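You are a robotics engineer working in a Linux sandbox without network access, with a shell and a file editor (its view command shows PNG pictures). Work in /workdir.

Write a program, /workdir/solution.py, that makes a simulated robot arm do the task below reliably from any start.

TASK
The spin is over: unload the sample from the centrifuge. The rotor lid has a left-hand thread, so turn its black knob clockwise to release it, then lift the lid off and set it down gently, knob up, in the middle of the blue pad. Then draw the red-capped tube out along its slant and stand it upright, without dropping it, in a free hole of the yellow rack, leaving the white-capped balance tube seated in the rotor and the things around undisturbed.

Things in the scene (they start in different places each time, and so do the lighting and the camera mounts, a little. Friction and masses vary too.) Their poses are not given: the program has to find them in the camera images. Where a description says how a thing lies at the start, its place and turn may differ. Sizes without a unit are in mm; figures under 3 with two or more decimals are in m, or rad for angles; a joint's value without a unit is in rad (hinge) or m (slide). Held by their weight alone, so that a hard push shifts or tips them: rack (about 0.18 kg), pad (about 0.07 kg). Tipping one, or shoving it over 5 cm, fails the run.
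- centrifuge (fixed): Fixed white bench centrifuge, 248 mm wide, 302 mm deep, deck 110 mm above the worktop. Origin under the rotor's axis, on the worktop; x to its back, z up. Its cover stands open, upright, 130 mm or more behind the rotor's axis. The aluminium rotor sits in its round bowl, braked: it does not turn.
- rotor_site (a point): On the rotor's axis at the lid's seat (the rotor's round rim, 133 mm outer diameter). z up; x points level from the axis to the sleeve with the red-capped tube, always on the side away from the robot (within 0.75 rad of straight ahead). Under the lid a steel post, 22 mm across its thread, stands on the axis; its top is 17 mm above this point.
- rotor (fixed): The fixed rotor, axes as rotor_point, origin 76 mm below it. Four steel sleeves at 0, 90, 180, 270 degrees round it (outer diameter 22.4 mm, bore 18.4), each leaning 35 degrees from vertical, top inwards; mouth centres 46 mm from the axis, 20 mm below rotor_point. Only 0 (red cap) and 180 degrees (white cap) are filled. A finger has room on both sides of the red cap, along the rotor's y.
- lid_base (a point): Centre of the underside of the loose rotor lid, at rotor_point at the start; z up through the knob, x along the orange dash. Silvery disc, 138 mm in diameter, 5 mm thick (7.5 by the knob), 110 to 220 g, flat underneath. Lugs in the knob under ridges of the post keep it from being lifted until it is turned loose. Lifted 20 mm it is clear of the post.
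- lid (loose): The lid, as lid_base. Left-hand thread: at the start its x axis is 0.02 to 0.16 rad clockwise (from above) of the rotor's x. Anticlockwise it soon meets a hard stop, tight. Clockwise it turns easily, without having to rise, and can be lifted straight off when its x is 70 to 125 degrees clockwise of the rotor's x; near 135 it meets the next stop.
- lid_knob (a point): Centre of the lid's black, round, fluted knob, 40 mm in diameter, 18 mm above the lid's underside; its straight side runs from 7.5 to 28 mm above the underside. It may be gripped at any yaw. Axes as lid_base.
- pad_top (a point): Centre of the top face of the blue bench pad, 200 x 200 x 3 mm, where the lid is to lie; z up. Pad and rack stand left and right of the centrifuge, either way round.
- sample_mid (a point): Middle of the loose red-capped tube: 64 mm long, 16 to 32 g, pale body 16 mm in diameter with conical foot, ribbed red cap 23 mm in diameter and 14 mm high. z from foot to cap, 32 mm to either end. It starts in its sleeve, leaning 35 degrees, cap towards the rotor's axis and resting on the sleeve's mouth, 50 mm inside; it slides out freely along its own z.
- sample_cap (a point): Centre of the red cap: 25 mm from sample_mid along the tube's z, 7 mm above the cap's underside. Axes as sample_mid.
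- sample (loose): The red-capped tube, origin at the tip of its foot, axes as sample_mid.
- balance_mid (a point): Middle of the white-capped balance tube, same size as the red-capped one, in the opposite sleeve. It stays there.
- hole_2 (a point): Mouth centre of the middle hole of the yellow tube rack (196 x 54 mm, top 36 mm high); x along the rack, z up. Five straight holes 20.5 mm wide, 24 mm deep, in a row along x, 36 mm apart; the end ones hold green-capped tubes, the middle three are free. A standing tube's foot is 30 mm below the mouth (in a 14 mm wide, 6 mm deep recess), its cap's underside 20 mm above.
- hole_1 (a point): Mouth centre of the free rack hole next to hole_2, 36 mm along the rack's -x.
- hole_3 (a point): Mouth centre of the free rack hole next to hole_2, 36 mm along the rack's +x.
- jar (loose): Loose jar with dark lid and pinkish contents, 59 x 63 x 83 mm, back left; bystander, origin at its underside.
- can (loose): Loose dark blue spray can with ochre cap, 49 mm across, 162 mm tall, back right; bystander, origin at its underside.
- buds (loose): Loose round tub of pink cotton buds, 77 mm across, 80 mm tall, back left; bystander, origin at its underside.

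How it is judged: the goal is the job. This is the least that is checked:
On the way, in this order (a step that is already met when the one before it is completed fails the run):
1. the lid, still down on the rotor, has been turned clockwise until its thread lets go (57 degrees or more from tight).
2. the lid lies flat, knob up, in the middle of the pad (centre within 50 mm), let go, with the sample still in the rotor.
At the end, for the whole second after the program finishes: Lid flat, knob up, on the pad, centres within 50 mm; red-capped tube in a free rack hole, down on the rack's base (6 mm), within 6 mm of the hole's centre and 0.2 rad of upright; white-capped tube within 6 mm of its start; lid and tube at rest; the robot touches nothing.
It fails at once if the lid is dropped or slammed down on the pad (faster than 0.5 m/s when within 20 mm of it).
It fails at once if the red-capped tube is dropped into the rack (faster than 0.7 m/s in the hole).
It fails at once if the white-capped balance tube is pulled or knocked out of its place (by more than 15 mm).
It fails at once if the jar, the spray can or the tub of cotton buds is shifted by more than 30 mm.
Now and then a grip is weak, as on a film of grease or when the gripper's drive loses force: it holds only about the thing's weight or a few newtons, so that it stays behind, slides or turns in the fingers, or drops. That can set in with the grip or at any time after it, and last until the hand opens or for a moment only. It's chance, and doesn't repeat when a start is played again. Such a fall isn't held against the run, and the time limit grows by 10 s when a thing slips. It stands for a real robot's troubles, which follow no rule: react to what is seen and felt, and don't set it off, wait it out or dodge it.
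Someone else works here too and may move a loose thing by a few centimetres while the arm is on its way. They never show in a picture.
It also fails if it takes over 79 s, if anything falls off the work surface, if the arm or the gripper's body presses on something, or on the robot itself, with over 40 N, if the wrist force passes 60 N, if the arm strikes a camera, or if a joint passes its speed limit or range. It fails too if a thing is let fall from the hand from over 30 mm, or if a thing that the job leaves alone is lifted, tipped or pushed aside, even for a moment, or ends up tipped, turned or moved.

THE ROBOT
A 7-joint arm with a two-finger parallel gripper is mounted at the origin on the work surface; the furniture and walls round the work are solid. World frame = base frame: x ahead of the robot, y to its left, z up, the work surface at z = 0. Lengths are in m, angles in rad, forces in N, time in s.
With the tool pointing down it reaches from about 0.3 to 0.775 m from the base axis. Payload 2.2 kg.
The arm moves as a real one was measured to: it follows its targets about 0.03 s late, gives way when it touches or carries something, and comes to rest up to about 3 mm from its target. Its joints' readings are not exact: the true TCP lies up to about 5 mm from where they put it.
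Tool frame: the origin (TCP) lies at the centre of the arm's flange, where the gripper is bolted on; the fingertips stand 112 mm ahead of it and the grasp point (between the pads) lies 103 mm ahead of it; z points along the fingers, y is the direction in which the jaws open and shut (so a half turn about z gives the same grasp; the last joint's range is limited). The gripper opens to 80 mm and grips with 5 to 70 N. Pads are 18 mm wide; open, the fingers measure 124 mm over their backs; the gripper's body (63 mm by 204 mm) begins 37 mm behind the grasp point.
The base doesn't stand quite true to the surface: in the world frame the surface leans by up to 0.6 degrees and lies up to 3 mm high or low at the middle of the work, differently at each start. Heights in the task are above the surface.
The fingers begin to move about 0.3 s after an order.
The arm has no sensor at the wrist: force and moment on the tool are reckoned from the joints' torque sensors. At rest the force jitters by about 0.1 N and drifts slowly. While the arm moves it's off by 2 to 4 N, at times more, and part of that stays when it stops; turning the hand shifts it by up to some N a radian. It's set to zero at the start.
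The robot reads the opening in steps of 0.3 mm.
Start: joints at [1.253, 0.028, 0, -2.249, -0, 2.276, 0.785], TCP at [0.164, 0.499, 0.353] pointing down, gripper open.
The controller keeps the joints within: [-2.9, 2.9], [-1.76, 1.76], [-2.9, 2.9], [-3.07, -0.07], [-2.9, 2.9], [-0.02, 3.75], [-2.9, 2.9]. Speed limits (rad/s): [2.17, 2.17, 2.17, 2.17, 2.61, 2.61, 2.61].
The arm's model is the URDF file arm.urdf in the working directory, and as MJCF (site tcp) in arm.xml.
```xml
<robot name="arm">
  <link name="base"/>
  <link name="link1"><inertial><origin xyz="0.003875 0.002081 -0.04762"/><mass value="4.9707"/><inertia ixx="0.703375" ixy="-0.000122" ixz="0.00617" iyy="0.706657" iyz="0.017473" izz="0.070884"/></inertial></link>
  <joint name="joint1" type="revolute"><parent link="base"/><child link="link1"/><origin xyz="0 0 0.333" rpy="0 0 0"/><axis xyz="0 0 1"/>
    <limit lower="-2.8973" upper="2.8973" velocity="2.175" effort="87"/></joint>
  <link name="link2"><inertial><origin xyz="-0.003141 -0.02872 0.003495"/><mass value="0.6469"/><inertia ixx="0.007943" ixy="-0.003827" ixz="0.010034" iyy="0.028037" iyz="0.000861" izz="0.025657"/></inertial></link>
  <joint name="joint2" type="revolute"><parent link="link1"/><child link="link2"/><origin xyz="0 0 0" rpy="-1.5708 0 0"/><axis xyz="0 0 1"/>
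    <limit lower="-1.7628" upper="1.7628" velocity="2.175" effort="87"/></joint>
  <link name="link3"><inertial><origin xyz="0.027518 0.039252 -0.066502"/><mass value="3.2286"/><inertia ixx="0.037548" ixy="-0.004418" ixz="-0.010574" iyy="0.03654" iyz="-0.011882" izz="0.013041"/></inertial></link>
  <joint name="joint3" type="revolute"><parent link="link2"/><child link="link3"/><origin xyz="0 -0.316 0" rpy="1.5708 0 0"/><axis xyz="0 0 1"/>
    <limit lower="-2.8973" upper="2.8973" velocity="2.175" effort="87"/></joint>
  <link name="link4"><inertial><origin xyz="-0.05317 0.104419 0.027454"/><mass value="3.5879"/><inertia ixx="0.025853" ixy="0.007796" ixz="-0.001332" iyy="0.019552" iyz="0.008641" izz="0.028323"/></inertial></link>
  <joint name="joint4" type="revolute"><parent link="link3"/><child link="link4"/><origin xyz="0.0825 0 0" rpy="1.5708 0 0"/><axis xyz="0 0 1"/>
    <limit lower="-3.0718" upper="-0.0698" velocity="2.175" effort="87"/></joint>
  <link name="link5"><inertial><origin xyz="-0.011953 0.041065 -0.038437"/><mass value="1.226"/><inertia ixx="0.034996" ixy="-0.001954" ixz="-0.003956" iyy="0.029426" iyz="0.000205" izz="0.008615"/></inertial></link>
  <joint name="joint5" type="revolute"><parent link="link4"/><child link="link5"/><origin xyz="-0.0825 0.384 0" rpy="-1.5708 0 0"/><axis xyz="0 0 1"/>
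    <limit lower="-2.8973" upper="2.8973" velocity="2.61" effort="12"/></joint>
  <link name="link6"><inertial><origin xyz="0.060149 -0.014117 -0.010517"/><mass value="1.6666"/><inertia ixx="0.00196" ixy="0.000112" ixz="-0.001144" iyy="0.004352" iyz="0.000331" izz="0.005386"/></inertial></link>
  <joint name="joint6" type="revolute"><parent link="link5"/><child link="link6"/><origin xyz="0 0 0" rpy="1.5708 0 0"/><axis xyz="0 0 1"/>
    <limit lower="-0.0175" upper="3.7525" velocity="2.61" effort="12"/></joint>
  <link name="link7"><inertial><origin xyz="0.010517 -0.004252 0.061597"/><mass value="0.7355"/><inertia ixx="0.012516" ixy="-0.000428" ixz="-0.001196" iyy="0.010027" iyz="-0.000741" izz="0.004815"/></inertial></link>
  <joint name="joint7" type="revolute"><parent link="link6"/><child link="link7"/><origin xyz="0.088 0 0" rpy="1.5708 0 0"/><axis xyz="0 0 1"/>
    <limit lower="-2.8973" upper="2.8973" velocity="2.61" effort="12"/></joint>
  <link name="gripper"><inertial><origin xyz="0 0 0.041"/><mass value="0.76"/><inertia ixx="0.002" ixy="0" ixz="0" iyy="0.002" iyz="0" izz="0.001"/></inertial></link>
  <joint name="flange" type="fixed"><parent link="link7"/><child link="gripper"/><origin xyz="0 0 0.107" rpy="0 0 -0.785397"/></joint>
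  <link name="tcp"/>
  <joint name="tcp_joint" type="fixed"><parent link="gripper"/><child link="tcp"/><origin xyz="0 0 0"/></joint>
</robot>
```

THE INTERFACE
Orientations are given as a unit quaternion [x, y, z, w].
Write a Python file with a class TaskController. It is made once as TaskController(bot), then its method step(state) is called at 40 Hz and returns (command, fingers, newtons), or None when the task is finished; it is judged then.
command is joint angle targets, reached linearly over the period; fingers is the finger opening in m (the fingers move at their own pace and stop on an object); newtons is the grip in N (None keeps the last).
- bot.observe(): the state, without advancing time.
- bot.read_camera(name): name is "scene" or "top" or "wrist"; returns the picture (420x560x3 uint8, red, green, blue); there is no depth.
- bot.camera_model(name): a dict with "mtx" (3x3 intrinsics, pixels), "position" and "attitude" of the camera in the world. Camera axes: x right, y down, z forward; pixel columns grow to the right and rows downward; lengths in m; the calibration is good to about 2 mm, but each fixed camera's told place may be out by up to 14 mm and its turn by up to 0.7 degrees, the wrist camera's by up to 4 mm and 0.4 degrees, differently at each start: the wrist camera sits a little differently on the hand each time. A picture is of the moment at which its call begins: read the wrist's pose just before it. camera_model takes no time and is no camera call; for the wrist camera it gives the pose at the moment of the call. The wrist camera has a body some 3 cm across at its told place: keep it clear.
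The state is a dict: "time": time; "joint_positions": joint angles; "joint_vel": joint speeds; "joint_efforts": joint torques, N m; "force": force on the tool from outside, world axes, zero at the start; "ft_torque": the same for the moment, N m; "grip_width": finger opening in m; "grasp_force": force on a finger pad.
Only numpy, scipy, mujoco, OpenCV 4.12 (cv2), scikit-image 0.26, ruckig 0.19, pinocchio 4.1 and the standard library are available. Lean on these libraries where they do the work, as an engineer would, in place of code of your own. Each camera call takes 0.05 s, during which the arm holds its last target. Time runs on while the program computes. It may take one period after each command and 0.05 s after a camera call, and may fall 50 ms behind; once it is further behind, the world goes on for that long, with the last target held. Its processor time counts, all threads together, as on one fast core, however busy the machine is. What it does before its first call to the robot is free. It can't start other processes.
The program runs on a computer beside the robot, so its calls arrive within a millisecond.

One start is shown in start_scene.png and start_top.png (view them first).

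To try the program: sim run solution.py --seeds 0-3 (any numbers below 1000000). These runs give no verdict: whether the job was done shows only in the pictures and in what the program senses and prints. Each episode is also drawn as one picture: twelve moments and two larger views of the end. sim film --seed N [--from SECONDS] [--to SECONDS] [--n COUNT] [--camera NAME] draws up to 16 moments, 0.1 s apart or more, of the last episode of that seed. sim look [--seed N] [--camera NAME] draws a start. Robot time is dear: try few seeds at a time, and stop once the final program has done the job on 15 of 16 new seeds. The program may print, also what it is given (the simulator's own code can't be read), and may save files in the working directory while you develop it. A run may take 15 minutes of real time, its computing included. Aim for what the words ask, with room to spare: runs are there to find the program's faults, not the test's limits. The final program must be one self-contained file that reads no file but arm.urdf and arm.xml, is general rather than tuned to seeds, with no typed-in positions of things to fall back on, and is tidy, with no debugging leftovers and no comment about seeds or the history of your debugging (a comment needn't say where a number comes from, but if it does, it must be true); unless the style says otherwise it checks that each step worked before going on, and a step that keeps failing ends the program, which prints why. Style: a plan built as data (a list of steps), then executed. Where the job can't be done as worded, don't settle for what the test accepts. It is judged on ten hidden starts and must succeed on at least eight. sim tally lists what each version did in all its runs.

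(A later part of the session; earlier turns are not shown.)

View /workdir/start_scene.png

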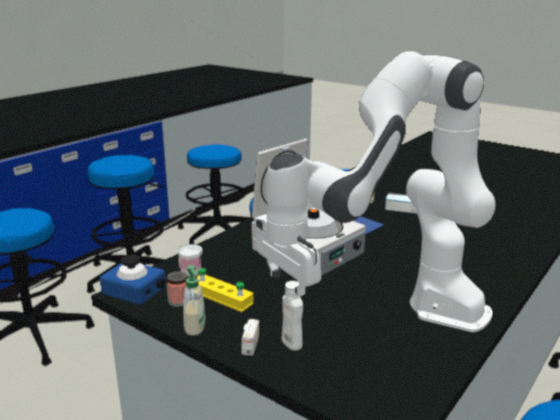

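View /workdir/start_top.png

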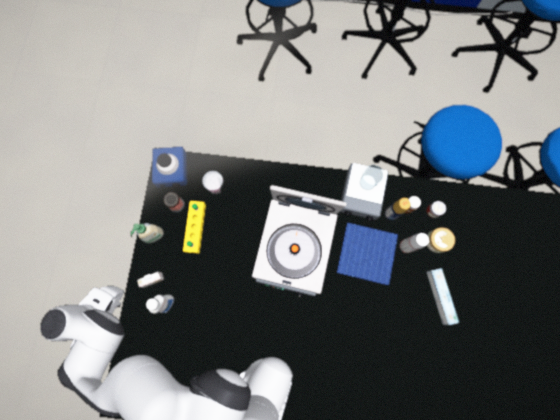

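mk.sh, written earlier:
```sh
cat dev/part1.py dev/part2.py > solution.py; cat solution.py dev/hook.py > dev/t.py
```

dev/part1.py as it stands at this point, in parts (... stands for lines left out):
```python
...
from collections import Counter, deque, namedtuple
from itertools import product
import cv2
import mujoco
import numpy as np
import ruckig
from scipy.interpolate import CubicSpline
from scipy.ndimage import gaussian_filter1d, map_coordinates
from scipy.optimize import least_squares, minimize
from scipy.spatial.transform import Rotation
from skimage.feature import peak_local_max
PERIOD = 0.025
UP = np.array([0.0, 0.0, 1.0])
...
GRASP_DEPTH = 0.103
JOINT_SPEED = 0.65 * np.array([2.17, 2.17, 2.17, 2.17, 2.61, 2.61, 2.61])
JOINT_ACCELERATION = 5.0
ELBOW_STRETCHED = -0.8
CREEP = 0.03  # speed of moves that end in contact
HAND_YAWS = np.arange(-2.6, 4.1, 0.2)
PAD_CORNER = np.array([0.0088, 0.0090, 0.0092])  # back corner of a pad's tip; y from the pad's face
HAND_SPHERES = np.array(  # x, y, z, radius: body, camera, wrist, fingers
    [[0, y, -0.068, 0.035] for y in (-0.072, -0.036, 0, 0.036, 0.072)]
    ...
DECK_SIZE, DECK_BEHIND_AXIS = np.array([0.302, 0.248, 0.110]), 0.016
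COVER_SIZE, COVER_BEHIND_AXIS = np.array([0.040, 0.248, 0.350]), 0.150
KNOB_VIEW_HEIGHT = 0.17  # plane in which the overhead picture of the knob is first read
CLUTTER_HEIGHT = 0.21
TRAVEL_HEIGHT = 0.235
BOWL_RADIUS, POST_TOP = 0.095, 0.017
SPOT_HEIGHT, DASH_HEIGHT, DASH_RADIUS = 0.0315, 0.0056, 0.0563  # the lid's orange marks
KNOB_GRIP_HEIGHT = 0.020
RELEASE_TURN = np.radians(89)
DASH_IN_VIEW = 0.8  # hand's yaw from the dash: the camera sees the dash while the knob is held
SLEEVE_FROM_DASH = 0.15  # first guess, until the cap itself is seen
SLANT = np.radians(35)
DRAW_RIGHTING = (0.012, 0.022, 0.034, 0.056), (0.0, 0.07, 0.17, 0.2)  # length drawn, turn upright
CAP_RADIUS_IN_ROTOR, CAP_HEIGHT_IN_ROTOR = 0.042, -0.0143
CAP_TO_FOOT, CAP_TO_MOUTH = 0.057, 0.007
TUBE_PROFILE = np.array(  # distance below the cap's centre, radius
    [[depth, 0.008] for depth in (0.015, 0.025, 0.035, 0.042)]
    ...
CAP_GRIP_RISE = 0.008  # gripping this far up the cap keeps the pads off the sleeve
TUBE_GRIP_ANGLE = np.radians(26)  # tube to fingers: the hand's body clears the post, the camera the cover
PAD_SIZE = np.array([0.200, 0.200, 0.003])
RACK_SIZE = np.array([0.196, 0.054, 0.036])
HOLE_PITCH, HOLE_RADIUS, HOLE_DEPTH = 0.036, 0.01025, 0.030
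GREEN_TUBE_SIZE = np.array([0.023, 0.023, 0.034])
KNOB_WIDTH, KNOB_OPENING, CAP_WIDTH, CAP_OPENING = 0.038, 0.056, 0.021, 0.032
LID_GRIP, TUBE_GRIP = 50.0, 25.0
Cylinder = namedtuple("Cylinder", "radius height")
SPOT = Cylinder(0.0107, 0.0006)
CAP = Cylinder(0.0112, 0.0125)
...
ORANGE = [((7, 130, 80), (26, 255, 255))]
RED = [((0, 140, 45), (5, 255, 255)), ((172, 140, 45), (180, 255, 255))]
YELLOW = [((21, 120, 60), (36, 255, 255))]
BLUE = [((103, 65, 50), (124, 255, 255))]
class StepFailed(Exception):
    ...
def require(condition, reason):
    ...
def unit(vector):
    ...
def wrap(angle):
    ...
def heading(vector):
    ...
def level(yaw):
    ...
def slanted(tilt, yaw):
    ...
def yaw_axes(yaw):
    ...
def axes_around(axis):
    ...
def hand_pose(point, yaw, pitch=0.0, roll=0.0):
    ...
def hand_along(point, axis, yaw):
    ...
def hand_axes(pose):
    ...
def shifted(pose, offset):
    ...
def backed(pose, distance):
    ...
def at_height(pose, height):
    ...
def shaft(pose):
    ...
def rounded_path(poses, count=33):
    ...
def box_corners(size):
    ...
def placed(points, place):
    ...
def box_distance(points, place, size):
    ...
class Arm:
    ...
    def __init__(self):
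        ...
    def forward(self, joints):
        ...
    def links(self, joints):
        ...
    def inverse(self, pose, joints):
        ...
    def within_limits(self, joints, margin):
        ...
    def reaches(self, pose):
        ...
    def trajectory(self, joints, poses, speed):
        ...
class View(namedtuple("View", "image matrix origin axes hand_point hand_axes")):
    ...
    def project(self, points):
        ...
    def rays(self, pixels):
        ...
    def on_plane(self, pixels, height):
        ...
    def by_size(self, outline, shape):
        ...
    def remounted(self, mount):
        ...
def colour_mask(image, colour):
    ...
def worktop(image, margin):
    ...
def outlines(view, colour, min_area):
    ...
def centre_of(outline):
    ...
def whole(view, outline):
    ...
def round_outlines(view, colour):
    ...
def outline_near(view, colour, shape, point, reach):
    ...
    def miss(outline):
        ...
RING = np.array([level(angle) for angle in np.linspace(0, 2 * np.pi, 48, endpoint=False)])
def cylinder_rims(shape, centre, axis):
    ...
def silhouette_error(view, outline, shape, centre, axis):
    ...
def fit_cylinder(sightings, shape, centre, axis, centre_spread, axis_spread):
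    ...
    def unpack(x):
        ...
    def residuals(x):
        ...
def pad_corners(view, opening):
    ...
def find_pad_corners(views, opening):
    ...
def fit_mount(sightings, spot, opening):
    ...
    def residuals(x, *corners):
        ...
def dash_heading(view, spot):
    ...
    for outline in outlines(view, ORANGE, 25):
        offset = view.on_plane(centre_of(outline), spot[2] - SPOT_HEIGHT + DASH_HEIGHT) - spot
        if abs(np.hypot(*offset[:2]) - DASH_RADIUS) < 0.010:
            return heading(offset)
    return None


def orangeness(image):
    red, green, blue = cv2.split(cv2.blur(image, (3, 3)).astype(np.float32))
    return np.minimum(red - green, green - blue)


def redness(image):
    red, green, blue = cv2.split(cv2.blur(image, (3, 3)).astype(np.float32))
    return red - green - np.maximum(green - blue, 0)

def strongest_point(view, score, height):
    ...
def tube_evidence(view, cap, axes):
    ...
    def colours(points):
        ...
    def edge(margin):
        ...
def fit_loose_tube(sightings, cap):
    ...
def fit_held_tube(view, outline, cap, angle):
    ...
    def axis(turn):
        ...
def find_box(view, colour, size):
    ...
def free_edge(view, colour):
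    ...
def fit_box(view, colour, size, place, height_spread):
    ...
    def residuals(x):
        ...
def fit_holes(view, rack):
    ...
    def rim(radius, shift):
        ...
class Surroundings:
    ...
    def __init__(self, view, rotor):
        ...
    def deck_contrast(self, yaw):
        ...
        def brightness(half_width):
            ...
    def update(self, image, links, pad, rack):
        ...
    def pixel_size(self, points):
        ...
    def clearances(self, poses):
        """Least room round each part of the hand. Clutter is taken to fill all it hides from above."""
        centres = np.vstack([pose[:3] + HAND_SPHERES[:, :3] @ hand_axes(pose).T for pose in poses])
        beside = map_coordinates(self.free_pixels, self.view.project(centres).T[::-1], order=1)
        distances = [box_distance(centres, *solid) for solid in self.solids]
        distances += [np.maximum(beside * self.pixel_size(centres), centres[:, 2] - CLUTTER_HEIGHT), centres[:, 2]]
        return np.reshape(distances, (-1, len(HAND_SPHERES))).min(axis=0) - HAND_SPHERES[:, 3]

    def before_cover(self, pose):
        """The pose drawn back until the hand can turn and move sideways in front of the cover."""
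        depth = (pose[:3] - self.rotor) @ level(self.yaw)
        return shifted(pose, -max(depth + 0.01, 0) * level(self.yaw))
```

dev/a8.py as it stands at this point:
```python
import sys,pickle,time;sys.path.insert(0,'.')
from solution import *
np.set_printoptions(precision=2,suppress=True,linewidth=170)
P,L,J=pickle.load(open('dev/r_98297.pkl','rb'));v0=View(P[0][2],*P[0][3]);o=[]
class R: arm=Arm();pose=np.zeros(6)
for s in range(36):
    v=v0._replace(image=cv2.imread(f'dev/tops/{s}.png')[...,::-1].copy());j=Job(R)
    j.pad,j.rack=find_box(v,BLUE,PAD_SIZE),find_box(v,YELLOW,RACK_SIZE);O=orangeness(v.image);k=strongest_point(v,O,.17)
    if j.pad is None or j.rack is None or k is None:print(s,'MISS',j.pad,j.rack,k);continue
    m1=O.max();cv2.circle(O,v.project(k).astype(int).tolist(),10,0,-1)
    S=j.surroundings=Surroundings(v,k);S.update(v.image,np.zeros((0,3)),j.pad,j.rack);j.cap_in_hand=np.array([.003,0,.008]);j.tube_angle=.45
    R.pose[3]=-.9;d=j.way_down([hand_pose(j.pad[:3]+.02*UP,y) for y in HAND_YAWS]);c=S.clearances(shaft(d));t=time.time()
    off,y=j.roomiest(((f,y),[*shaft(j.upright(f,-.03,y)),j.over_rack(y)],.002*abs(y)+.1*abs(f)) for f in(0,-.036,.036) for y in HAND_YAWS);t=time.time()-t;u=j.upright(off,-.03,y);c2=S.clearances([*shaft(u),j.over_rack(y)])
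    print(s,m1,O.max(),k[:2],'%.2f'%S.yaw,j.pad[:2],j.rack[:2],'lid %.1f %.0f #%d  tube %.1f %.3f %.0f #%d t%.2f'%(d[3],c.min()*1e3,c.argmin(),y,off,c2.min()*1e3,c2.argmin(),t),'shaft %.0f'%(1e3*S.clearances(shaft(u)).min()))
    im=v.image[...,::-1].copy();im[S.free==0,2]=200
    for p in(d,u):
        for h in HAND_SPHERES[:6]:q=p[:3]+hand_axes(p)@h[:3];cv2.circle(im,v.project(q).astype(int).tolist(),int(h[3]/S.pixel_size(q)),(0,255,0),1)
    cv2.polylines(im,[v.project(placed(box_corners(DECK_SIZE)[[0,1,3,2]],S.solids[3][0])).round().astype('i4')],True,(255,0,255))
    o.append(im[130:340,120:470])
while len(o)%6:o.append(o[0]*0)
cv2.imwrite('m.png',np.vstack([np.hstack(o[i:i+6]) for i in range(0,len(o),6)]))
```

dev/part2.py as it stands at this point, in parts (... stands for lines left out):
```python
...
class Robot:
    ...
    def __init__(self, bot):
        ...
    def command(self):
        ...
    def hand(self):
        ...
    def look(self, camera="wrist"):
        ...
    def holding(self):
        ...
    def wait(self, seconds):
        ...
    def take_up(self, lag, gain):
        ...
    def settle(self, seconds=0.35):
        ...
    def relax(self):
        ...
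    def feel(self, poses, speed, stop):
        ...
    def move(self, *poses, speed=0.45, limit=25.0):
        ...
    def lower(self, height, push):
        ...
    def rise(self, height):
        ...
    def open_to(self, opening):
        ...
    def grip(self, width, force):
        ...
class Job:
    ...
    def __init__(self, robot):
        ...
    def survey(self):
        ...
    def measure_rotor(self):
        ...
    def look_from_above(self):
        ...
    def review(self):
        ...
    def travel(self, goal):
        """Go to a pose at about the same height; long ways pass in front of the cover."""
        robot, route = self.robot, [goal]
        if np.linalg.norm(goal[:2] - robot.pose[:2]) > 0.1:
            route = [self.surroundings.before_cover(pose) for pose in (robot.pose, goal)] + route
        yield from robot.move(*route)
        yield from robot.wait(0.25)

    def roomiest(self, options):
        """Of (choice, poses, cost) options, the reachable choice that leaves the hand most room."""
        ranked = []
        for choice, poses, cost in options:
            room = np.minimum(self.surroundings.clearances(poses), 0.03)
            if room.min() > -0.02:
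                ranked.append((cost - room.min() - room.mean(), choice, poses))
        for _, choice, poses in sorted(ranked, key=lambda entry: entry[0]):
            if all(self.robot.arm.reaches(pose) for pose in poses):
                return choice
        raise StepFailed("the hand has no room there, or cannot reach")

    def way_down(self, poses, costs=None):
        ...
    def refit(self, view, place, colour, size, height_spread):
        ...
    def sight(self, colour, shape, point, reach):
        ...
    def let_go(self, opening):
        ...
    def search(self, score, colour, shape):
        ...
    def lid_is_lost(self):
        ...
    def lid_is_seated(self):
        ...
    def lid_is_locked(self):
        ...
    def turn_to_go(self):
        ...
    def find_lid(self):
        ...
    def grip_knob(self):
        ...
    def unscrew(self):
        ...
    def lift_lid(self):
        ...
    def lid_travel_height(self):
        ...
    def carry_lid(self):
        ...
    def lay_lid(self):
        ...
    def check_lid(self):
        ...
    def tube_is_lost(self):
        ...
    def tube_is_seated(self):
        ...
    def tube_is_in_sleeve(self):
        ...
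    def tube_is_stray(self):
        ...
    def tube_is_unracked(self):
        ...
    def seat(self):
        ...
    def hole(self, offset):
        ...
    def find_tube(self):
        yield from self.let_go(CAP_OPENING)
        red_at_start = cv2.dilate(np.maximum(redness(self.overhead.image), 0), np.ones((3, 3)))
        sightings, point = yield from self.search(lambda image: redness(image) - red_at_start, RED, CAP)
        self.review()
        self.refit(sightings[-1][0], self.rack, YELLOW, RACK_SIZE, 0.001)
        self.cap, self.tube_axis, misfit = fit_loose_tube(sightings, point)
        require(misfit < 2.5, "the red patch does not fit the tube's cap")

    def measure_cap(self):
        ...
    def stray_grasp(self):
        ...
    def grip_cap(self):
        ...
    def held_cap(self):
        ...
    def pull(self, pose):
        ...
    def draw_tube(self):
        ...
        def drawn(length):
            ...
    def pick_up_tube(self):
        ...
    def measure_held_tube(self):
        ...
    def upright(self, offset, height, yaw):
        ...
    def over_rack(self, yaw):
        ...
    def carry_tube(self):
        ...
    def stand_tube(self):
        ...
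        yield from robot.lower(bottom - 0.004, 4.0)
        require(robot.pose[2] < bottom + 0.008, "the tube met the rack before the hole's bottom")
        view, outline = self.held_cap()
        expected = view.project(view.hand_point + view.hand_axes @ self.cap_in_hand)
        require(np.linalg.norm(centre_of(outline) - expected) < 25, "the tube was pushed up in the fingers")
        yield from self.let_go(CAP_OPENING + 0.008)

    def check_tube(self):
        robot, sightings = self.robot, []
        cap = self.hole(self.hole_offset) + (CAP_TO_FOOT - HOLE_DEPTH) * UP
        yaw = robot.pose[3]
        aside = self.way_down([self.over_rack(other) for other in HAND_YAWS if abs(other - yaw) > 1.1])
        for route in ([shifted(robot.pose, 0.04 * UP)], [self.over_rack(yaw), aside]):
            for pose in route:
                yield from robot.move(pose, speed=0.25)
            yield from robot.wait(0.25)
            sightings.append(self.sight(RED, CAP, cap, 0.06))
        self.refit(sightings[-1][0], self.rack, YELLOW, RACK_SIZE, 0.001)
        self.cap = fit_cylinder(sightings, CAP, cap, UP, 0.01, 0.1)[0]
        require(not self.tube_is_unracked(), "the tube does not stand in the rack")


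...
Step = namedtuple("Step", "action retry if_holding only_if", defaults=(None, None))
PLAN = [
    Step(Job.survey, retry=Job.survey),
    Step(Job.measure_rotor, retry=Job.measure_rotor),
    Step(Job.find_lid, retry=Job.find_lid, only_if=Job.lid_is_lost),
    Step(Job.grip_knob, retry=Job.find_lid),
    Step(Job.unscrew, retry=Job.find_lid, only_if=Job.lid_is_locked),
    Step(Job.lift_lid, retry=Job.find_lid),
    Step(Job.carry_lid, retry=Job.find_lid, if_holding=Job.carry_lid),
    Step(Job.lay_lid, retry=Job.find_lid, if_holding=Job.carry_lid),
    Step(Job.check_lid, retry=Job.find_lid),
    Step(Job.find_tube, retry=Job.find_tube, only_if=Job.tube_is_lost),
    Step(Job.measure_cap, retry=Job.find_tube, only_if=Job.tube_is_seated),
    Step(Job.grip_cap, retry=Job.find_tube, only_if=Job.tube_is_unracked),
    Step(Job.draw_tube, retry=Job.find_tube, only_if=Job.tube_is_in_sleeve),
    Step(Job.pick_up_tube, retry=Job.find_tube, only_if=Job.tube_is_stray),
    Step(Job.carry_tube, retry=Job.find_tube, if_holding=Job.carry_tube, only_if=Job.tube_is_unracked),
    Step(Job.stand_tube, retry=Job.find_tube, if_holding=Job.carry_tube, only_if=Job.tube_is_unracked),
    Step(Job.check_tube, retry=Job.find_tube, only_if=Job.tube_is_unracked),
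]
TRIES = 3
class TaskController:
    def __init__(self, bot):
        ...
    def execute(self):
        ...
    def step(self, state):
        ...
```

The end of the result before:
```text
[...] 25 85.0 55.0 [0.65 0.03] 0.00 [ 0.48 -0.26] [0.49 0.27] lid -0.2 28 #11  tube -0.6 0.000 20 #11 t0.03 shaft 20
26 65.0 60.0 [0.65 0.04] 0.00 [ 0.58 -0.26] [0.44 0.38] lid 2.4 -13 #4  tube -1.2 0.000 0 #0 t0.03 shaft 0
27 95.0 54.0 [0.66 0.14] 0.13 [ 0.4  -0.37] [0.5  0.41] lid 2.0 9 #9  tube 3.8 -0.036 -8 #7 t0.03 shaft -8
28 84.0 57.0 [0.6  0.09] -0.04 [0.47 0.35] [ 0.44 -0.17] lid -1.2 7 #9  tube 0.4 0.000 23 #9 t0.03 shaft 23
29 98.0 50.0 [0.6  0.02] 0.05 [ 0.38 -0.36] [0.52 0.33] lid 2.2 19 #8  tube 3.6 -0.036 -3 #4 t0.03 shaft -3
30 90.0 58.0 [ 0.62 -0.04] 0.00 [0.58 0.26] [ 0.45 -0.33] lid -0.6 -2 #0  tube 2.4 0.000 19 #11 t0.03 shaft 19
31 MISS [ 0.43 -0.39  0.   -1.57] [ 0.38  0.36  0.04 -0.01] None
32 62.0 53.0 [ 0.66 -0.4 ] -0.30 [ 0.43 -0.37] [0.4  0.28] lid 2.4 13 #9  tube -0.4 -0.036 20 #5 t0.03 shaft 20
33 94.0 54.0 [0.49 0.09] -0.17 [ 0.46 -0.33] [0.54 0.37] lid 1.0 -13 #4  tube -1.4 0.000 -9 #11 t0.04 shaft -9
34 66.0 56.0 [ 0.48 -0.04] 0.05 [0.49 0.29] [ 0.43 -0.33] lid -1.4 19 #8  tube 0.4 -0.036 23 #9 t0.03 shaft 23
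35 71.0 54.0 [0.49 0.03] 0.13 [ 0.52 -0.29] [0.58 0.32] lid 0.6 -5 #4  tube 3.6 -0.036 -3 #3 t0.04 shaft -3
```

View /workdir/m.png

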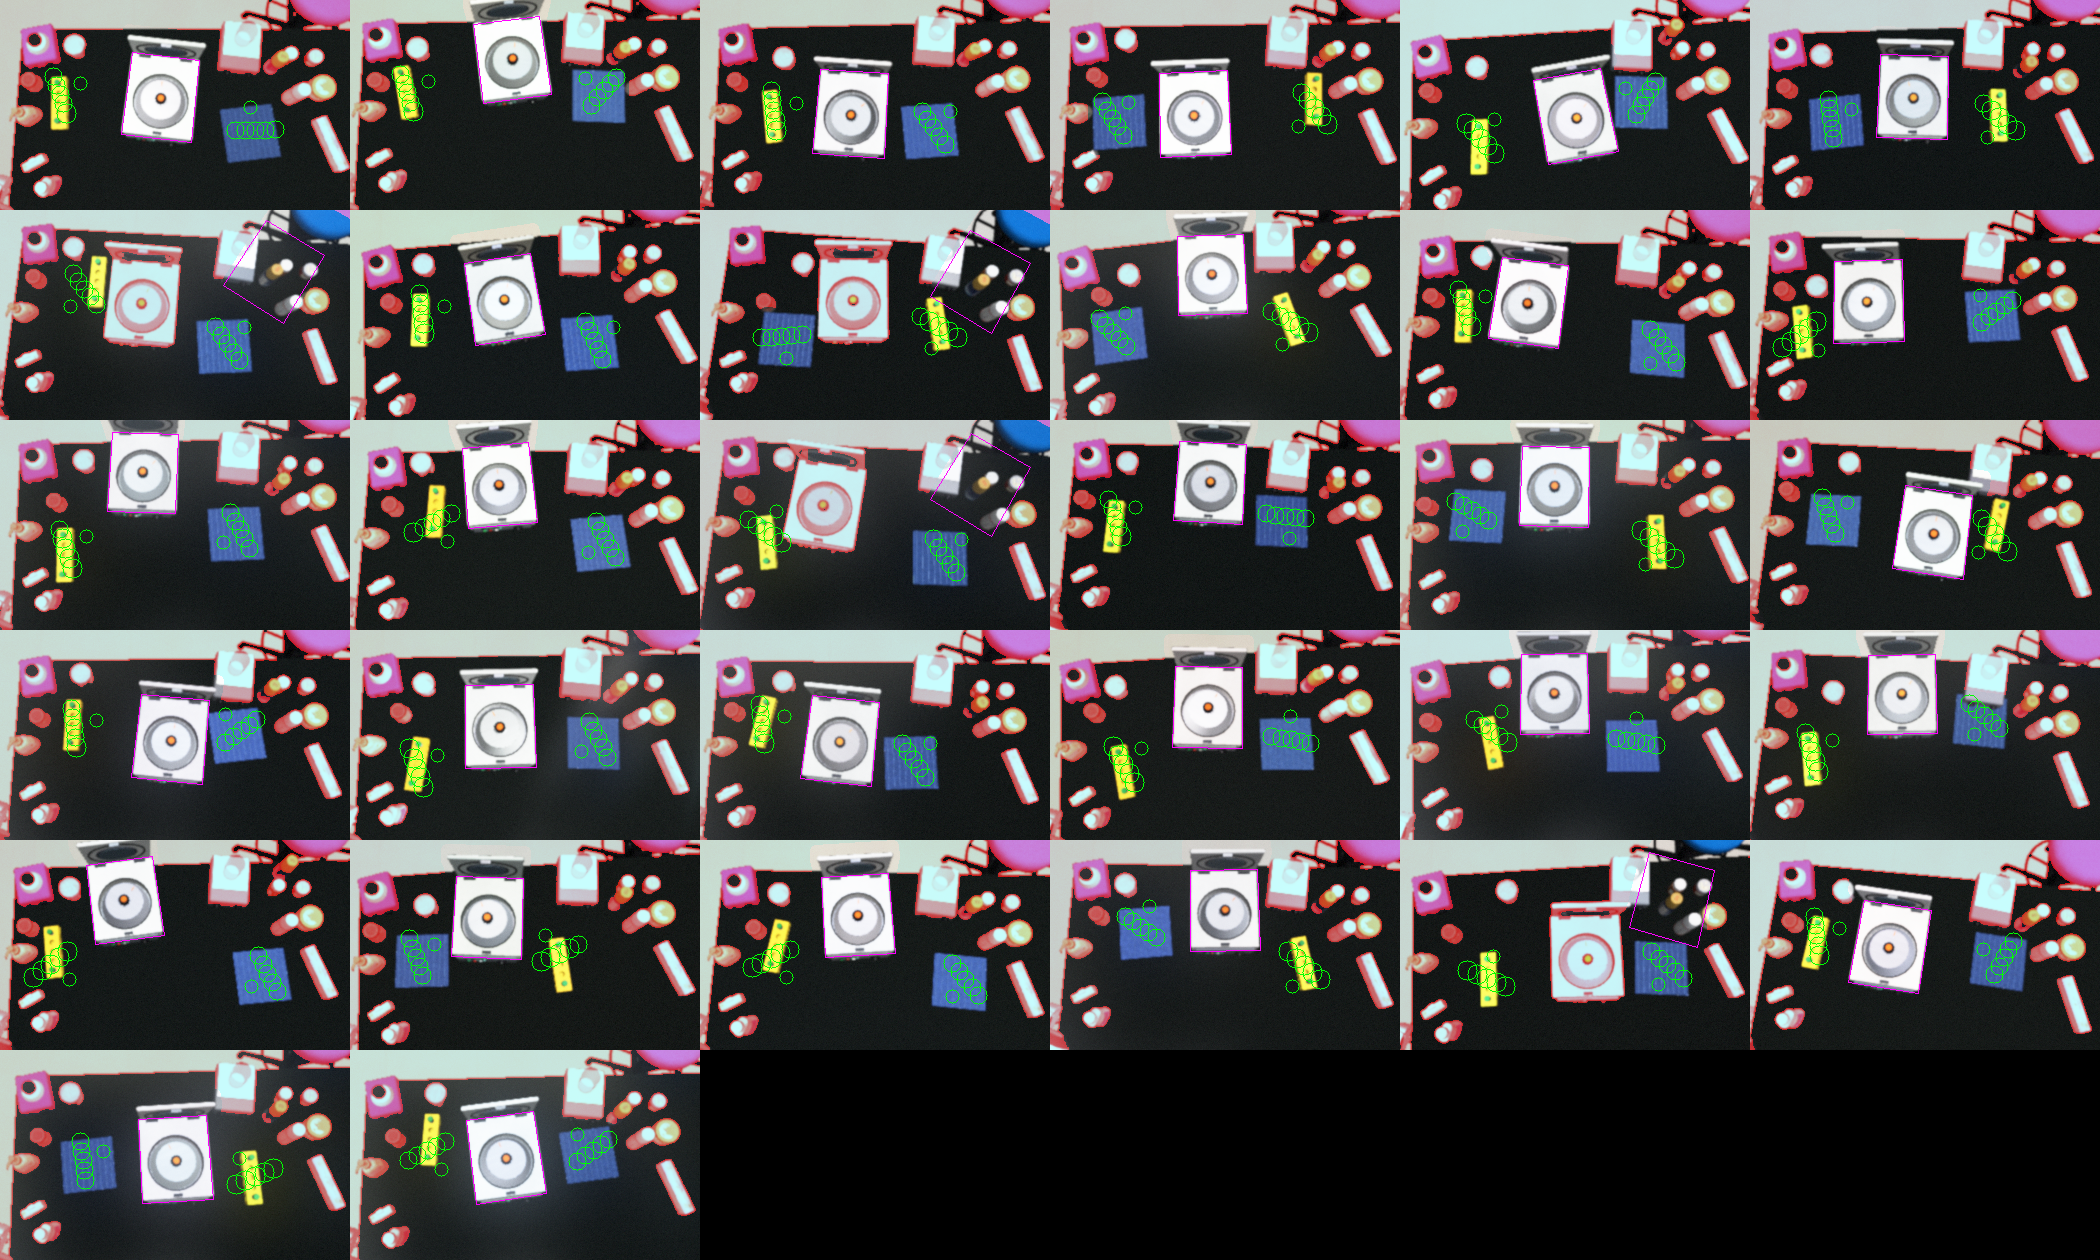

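```bash
cd /workdir; python3 - <<'E'
def rep(a,b):
    global s
    assert a in s,a
    s=s.replace(a,b)
s=open('dev/part1.py').read()
rep('''def orangeness(image):
    red, green, blue = cv2.split(cv2.blur(image, (3, 3)).astype(np.float32))
    return np.minimum(red - green, green - blue)
''','''def knob_likeness(image):
    """High where an overhead picture has an orange spot with the bright lid all round it."""
    red, _, blue = cv2.split(cv2.blur(image, (3, 3)).astype(np.float32))
    ring = cv2.circle(np.zeros((23, 23), np.uint8), (11, 11), 11, 1)
    return (red - blue) * (cv2.erode(blue, ring) > 100)
''')
rep("self.view.project(centres).T[::-1], order=1)","self.view.project(ground).T[::-1], order=1)")
rep("        beside = map","        ground = centres * [1, 1, 0.1]\n        beside = map")
rep("self.pixel_size(centres)","self.pixel_size(ground)")
rep("Clutter is taken to fill all it hides from above.","All clutter is taken to be tall, with a little overhang.")
rep("max(depth + 0.01, 0)","max(depth + 0.02, 0)")
open('dev/part1.py','w').write(s)
s=open('dev/part2.py').read()
s=s.replace("orangeness","knob_likeness")
rep('''long ways pass in front of the cover."""
        robot, route = self.robot, [goal]
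        if np.linalg.norm(goal[:2] - robot.pose[:2]) > 0.1:
''','''in front of the cover if the straight way is tight."""
        robot, route = self.robot, [goal]
        at_ends = np.minimum(self.surroundings.clearances([robot.pose, goal]), 0.025)
        if (self.surroundings.clearances(np.linspace(robot.pose, goal, 25)) < at_ends - 0.003).any():
''')
rep('''            room = np.minimum(self.surroundings.clearances(poses), 0.03)''','''            way_in = np.linspace(self.surroundings.before_cover(poses[-1]), poses[-1], 4, endpoint=False)
            room = np.minimum(self.surroundings.clearances([*poses, *way_in]), 0.03)''')
a=s.index("        aside = self.way_down");b=s.index("        self.refit(sightings[-1][0], self.rack, YELLOW, RACK_SIZE, 0.001)\n        self.cap = fit_cyl")
s=s[:a]+'''        yield from robot.move(shifted(robot.pose, 0.04 * UP), speed=0.25)
        yield from robot.wait(0.25)
        sightings = [self.sight(RED, CAP, cap, 0.06)]
        yield from robot.move(self.over_rack(yaw), speed=0.25)
        yield from self.travel(self.way_down([self.over_rack(other) for other in HAND_YAWS],
                                             0.01 * abs(abs(HAND_YAWS - yaw) - 1.3)))
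        sightings.append(self.sight(RED, CAP, cap, 0.06))
'''+s[b:]
rep('''    def check_tube(self):
        robot, sightings = self.robot, []''','''    def check_tube(self):
        """Look at the standing tube from two sides."""
        robot = self.robot''')
open('dev/part2.py','w').write(s)
E
sh dev/mk.sh; sed -i 's/orangeness/knob_likeness/' dev/a8.py; python3 dev/a8.py
```

View /workdir/m.png

```text
0 189.0 59.0 [0.52 0.01] -0.13 [ 0.42 -0.33] [0.53 0.39] lid -1.0 28 #11  tube -1.0 0.000 17 #11 t0.03 shaft 17
1 196.0 23.0 [0.66 0.  ] 0.11 [ 0.56 -0.33] [0.57 0.41] lid -2.4 28 #11  tube -1.2 0.000 16 #11 t0.03 shaft 16
2 197.0 24.0 [0.47 0.04] -0.08 [ 0.42 -0.25] [0.48 0.34] lid -1.0 28 #11  tube -0.4 0.000 27 #5 t0.03 shaft 27
3 170.0 66.0 [0.46 0.07] 0.03 [0.46 0.36] [ 0.54 -0.38] lid -1.0 28 #11  tube 2.4 0.000 23 #11 t0.03 shaft 23
4 175.0 48.0 [ 0.45 -0.04] 0.17 [ 0.53 -0.3 ] [0.37 0.31] lid -2.4 28 #11  tube 0.4 0.000 31 #3 t0.03 shaft 31
5 175.0 10.0 [0.52 0.  ] -0.04 [0.46 0.3 ] [ 0.48 -0.32] lid -1.0 28 #11  tube 0.6 0.000 24 #12 t0.03 shaft 24
6 153.0 62.0 [0.54 0.08] -0.10 [ 0.4  -0.23] [0.65 0.25] lid -1.0 28 #11  tube 1.4 0.000 16 #12 t0.03 shaft 16
7 170.0 21.0 [0.51 0.1 ] -0.07 [ 0.56 -0.31] [0.38 0.34] lid -2.4 28 #11  tube 0.4 0.000 23 #4 t0.03 shaft 23
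8 184.0 26.0 [0.55 0.03] 0.15 [ 0.42 -0.29] [0.51 0.35] lid -1.0 28 #11  tube 3.6 0.000 27 #4 t0.03 shaft 27
9 150.0 16.0 [0.55 0.04] -0.02 [0.44 0.29] [ 0.49 -0.28] lid -0.8 28 #11  tube 0.6 0.000 23 #9 t0.03 shaft 23
10 167.0 62.0 [0.64 0.01] 0.02 [0.45 0.36] [ 0.5  -0.28] lid -0.6 28 #11  tube 0.6 0.000 30 #5 t0.03 shaft 30
11 200.0 64.0 [0.54 0.12] -0.14 [ 0.39 -0.36] [0.52 0.38] lid -1.0 28 #11  tube -1.0 0.000 17 #11 t0.03 shaft 17
12 180.0 11.0 [0.55 0.16] 0.02 [ 0.52 -0.3 ] [0.46 0.41] lid -1.0 28 #11  tube -1.0 0.000 17 #11 t0.03 shaft 17
13 166.0 68.0 [0.69 0.07] -0.05 [ 0.49 -0.28] [0.41 0.37] lid -1.0 28 #11  tube 0.2 0.000 22 #6 t0.03 shaft 22
14 199.0 52.0 [0.64 0.05] 0.08 [ 0.45 -0.33] [0.58 0.3 ] lid -0.8 28 #11  tube -0.6 0.000 21 #4 t0.03 shaft 21
15 152.0 25.0 [0.57 0.14] -0.18 [ 0.4  -0.29] [0.46 0.36] lid -1.0 28 #11  tube 1.8 0.000 13 #8 t0.03 shaft 13
16 187.0 12.0 [0.65 0.01] -0.07 [ 0.54 -0.26] [0.52 0.37] lid -1.0 25 #5  tube -0.8 0.000 20 #0 t0.03 shaft 20
17 155.0 58.0 [0.64 0.03] -0.02 [0.57 0.33] [ 0.45 -0.35] lid -1.0 28 #11  tube 0.4 0.000 31 #12 t0.03 shaft 31
18 189.0 23.0 [ 0.47 -0.07] -0.16 [0.55 0.31] [ 0.52 -0.31] lid -1.0 28 #11  tube -0.8 -0.036 19 #12 t0.03 shaft 19
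19 169.0 13.0 [ 0.48 -0.02] -0.11 [ 0.52 -0.28] [0.56 0.34] lid -1.0 28 #11  tube 3.6 0.000 28 #12 t0.03 shaft 28
20 195.0 70.0 [0.53 0.05] 0.01 [ 0.49 -0.31] [0.42 0.36] lid -0.8 28 #11  tube -0.6 0.000 25 #5 t0.03 shaft 25
21 160.0 24.0 [0.48 0.08] -0.12 [ 0.42 -0.18] [0.58 0.38] lid -1.0 28 #11  tube -1.2 0.000 18 #11 t0.03 shaft 18
22 172.0 7.0 [ 0.58 -0.02] 0.00 [0.42 0.26] [ 0.44 -0.29] lid -1.0 28 #11  tube 0.4 0.000 30 #12 t0.03 shaft 30
23 201.0 60.0 [0.6  0.02] -0.03 [ 0.49 -0.28] [0.39 0.34] lid -1.0 28 #11  tube 0.4 0.000 26 #5 t0.03 shaft 26
24 164.0 10.0 [0.5  0.04] 0.07 [ 0.54 -0.3 ] [0.58 0.32] lid -1.0 28 #11  tube 3.6 0.000 31 #12 t0.04 shaft 31
25 172.0 55.0 [0.65 0.03] 0.00 [ 0.48 -0.26] [0.49 0.27] lid -1.0 28 #11  tube 0.6 0.000 31 #3 t0.03 shaft 31
26 170.0 15.0 [0.65 0.04] 0.00 [ 0.58 -0.26] [0.44 0.38] lid 0.6 27 #4  tube -0.8 0.000 18 #11 t0.03 shaft 18
27 193.0 11.0 [0.66 0.14] 0.13 [ 0.4  -0.37] [0.5  0.41] lid -1.0 28 #11  tube -1.2 0.000 16 #11 t0.04 shaft 16
28 181.0 6.0 [0.6  0.09] -0.04 [0.47 0.35] [ 0.44 -0.17] lid -1.0 28 #11  tube 0.4 0.000 30 #5 t0.03 shaft 30
29 199.0 59.0 [0.6  0.02] 0.05 [ 0.38 -0.36] [0.52 0.33] lid -1.0 28 #11  tube 3.4 0.000 29 #12 t0.03 shaft 29
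30 187.0 16.0 [ 0.62 -0.04] 0.00 [0.58 0.26] [ 0.45 -0.33] lid -1.0 28 #11  tube 0.6 0.000 29 #4 t0.03 shaft 29
31 153.0 8.0 [0.62 0.03] 0.13 [ 0.43 -0.39] [0.38 0.36] lid -1.0 28 #11  tube 0.2 0.000 26 #5 t0.03 shaft 26
32 175.0 14.0 [ 0.45 -0.08] 0.02 [ 0.43 -0.37] [0.4  0.28] lid -1.0 28 #11  tube 0.4 0.000 30 #9 t0.03 shaft 30
33 193.0 65.0 [0.49 0.09] -0.17 [ 0.46 -0.33] [0.54 0.37] lid -1.0 28 #11  tube -1.2 0.000 17 #11 t0.03 shaft 17
34 147.0 10.0 [ 0.48 -0.04] 0.05 [0.49 0.29] [ 0.43 -0.33] lid -1.0 28 #11  tube 0.4 0.000 32 #3 t0.03 shaft 32
35 145.0 56.0 [0.49 0.03] 0.13 [ 0.52 -0.29] [0.58 0.32] lid -1.0 28 #11  tube 3.6 0.000 28 #12 t0.03 shaft 28
```

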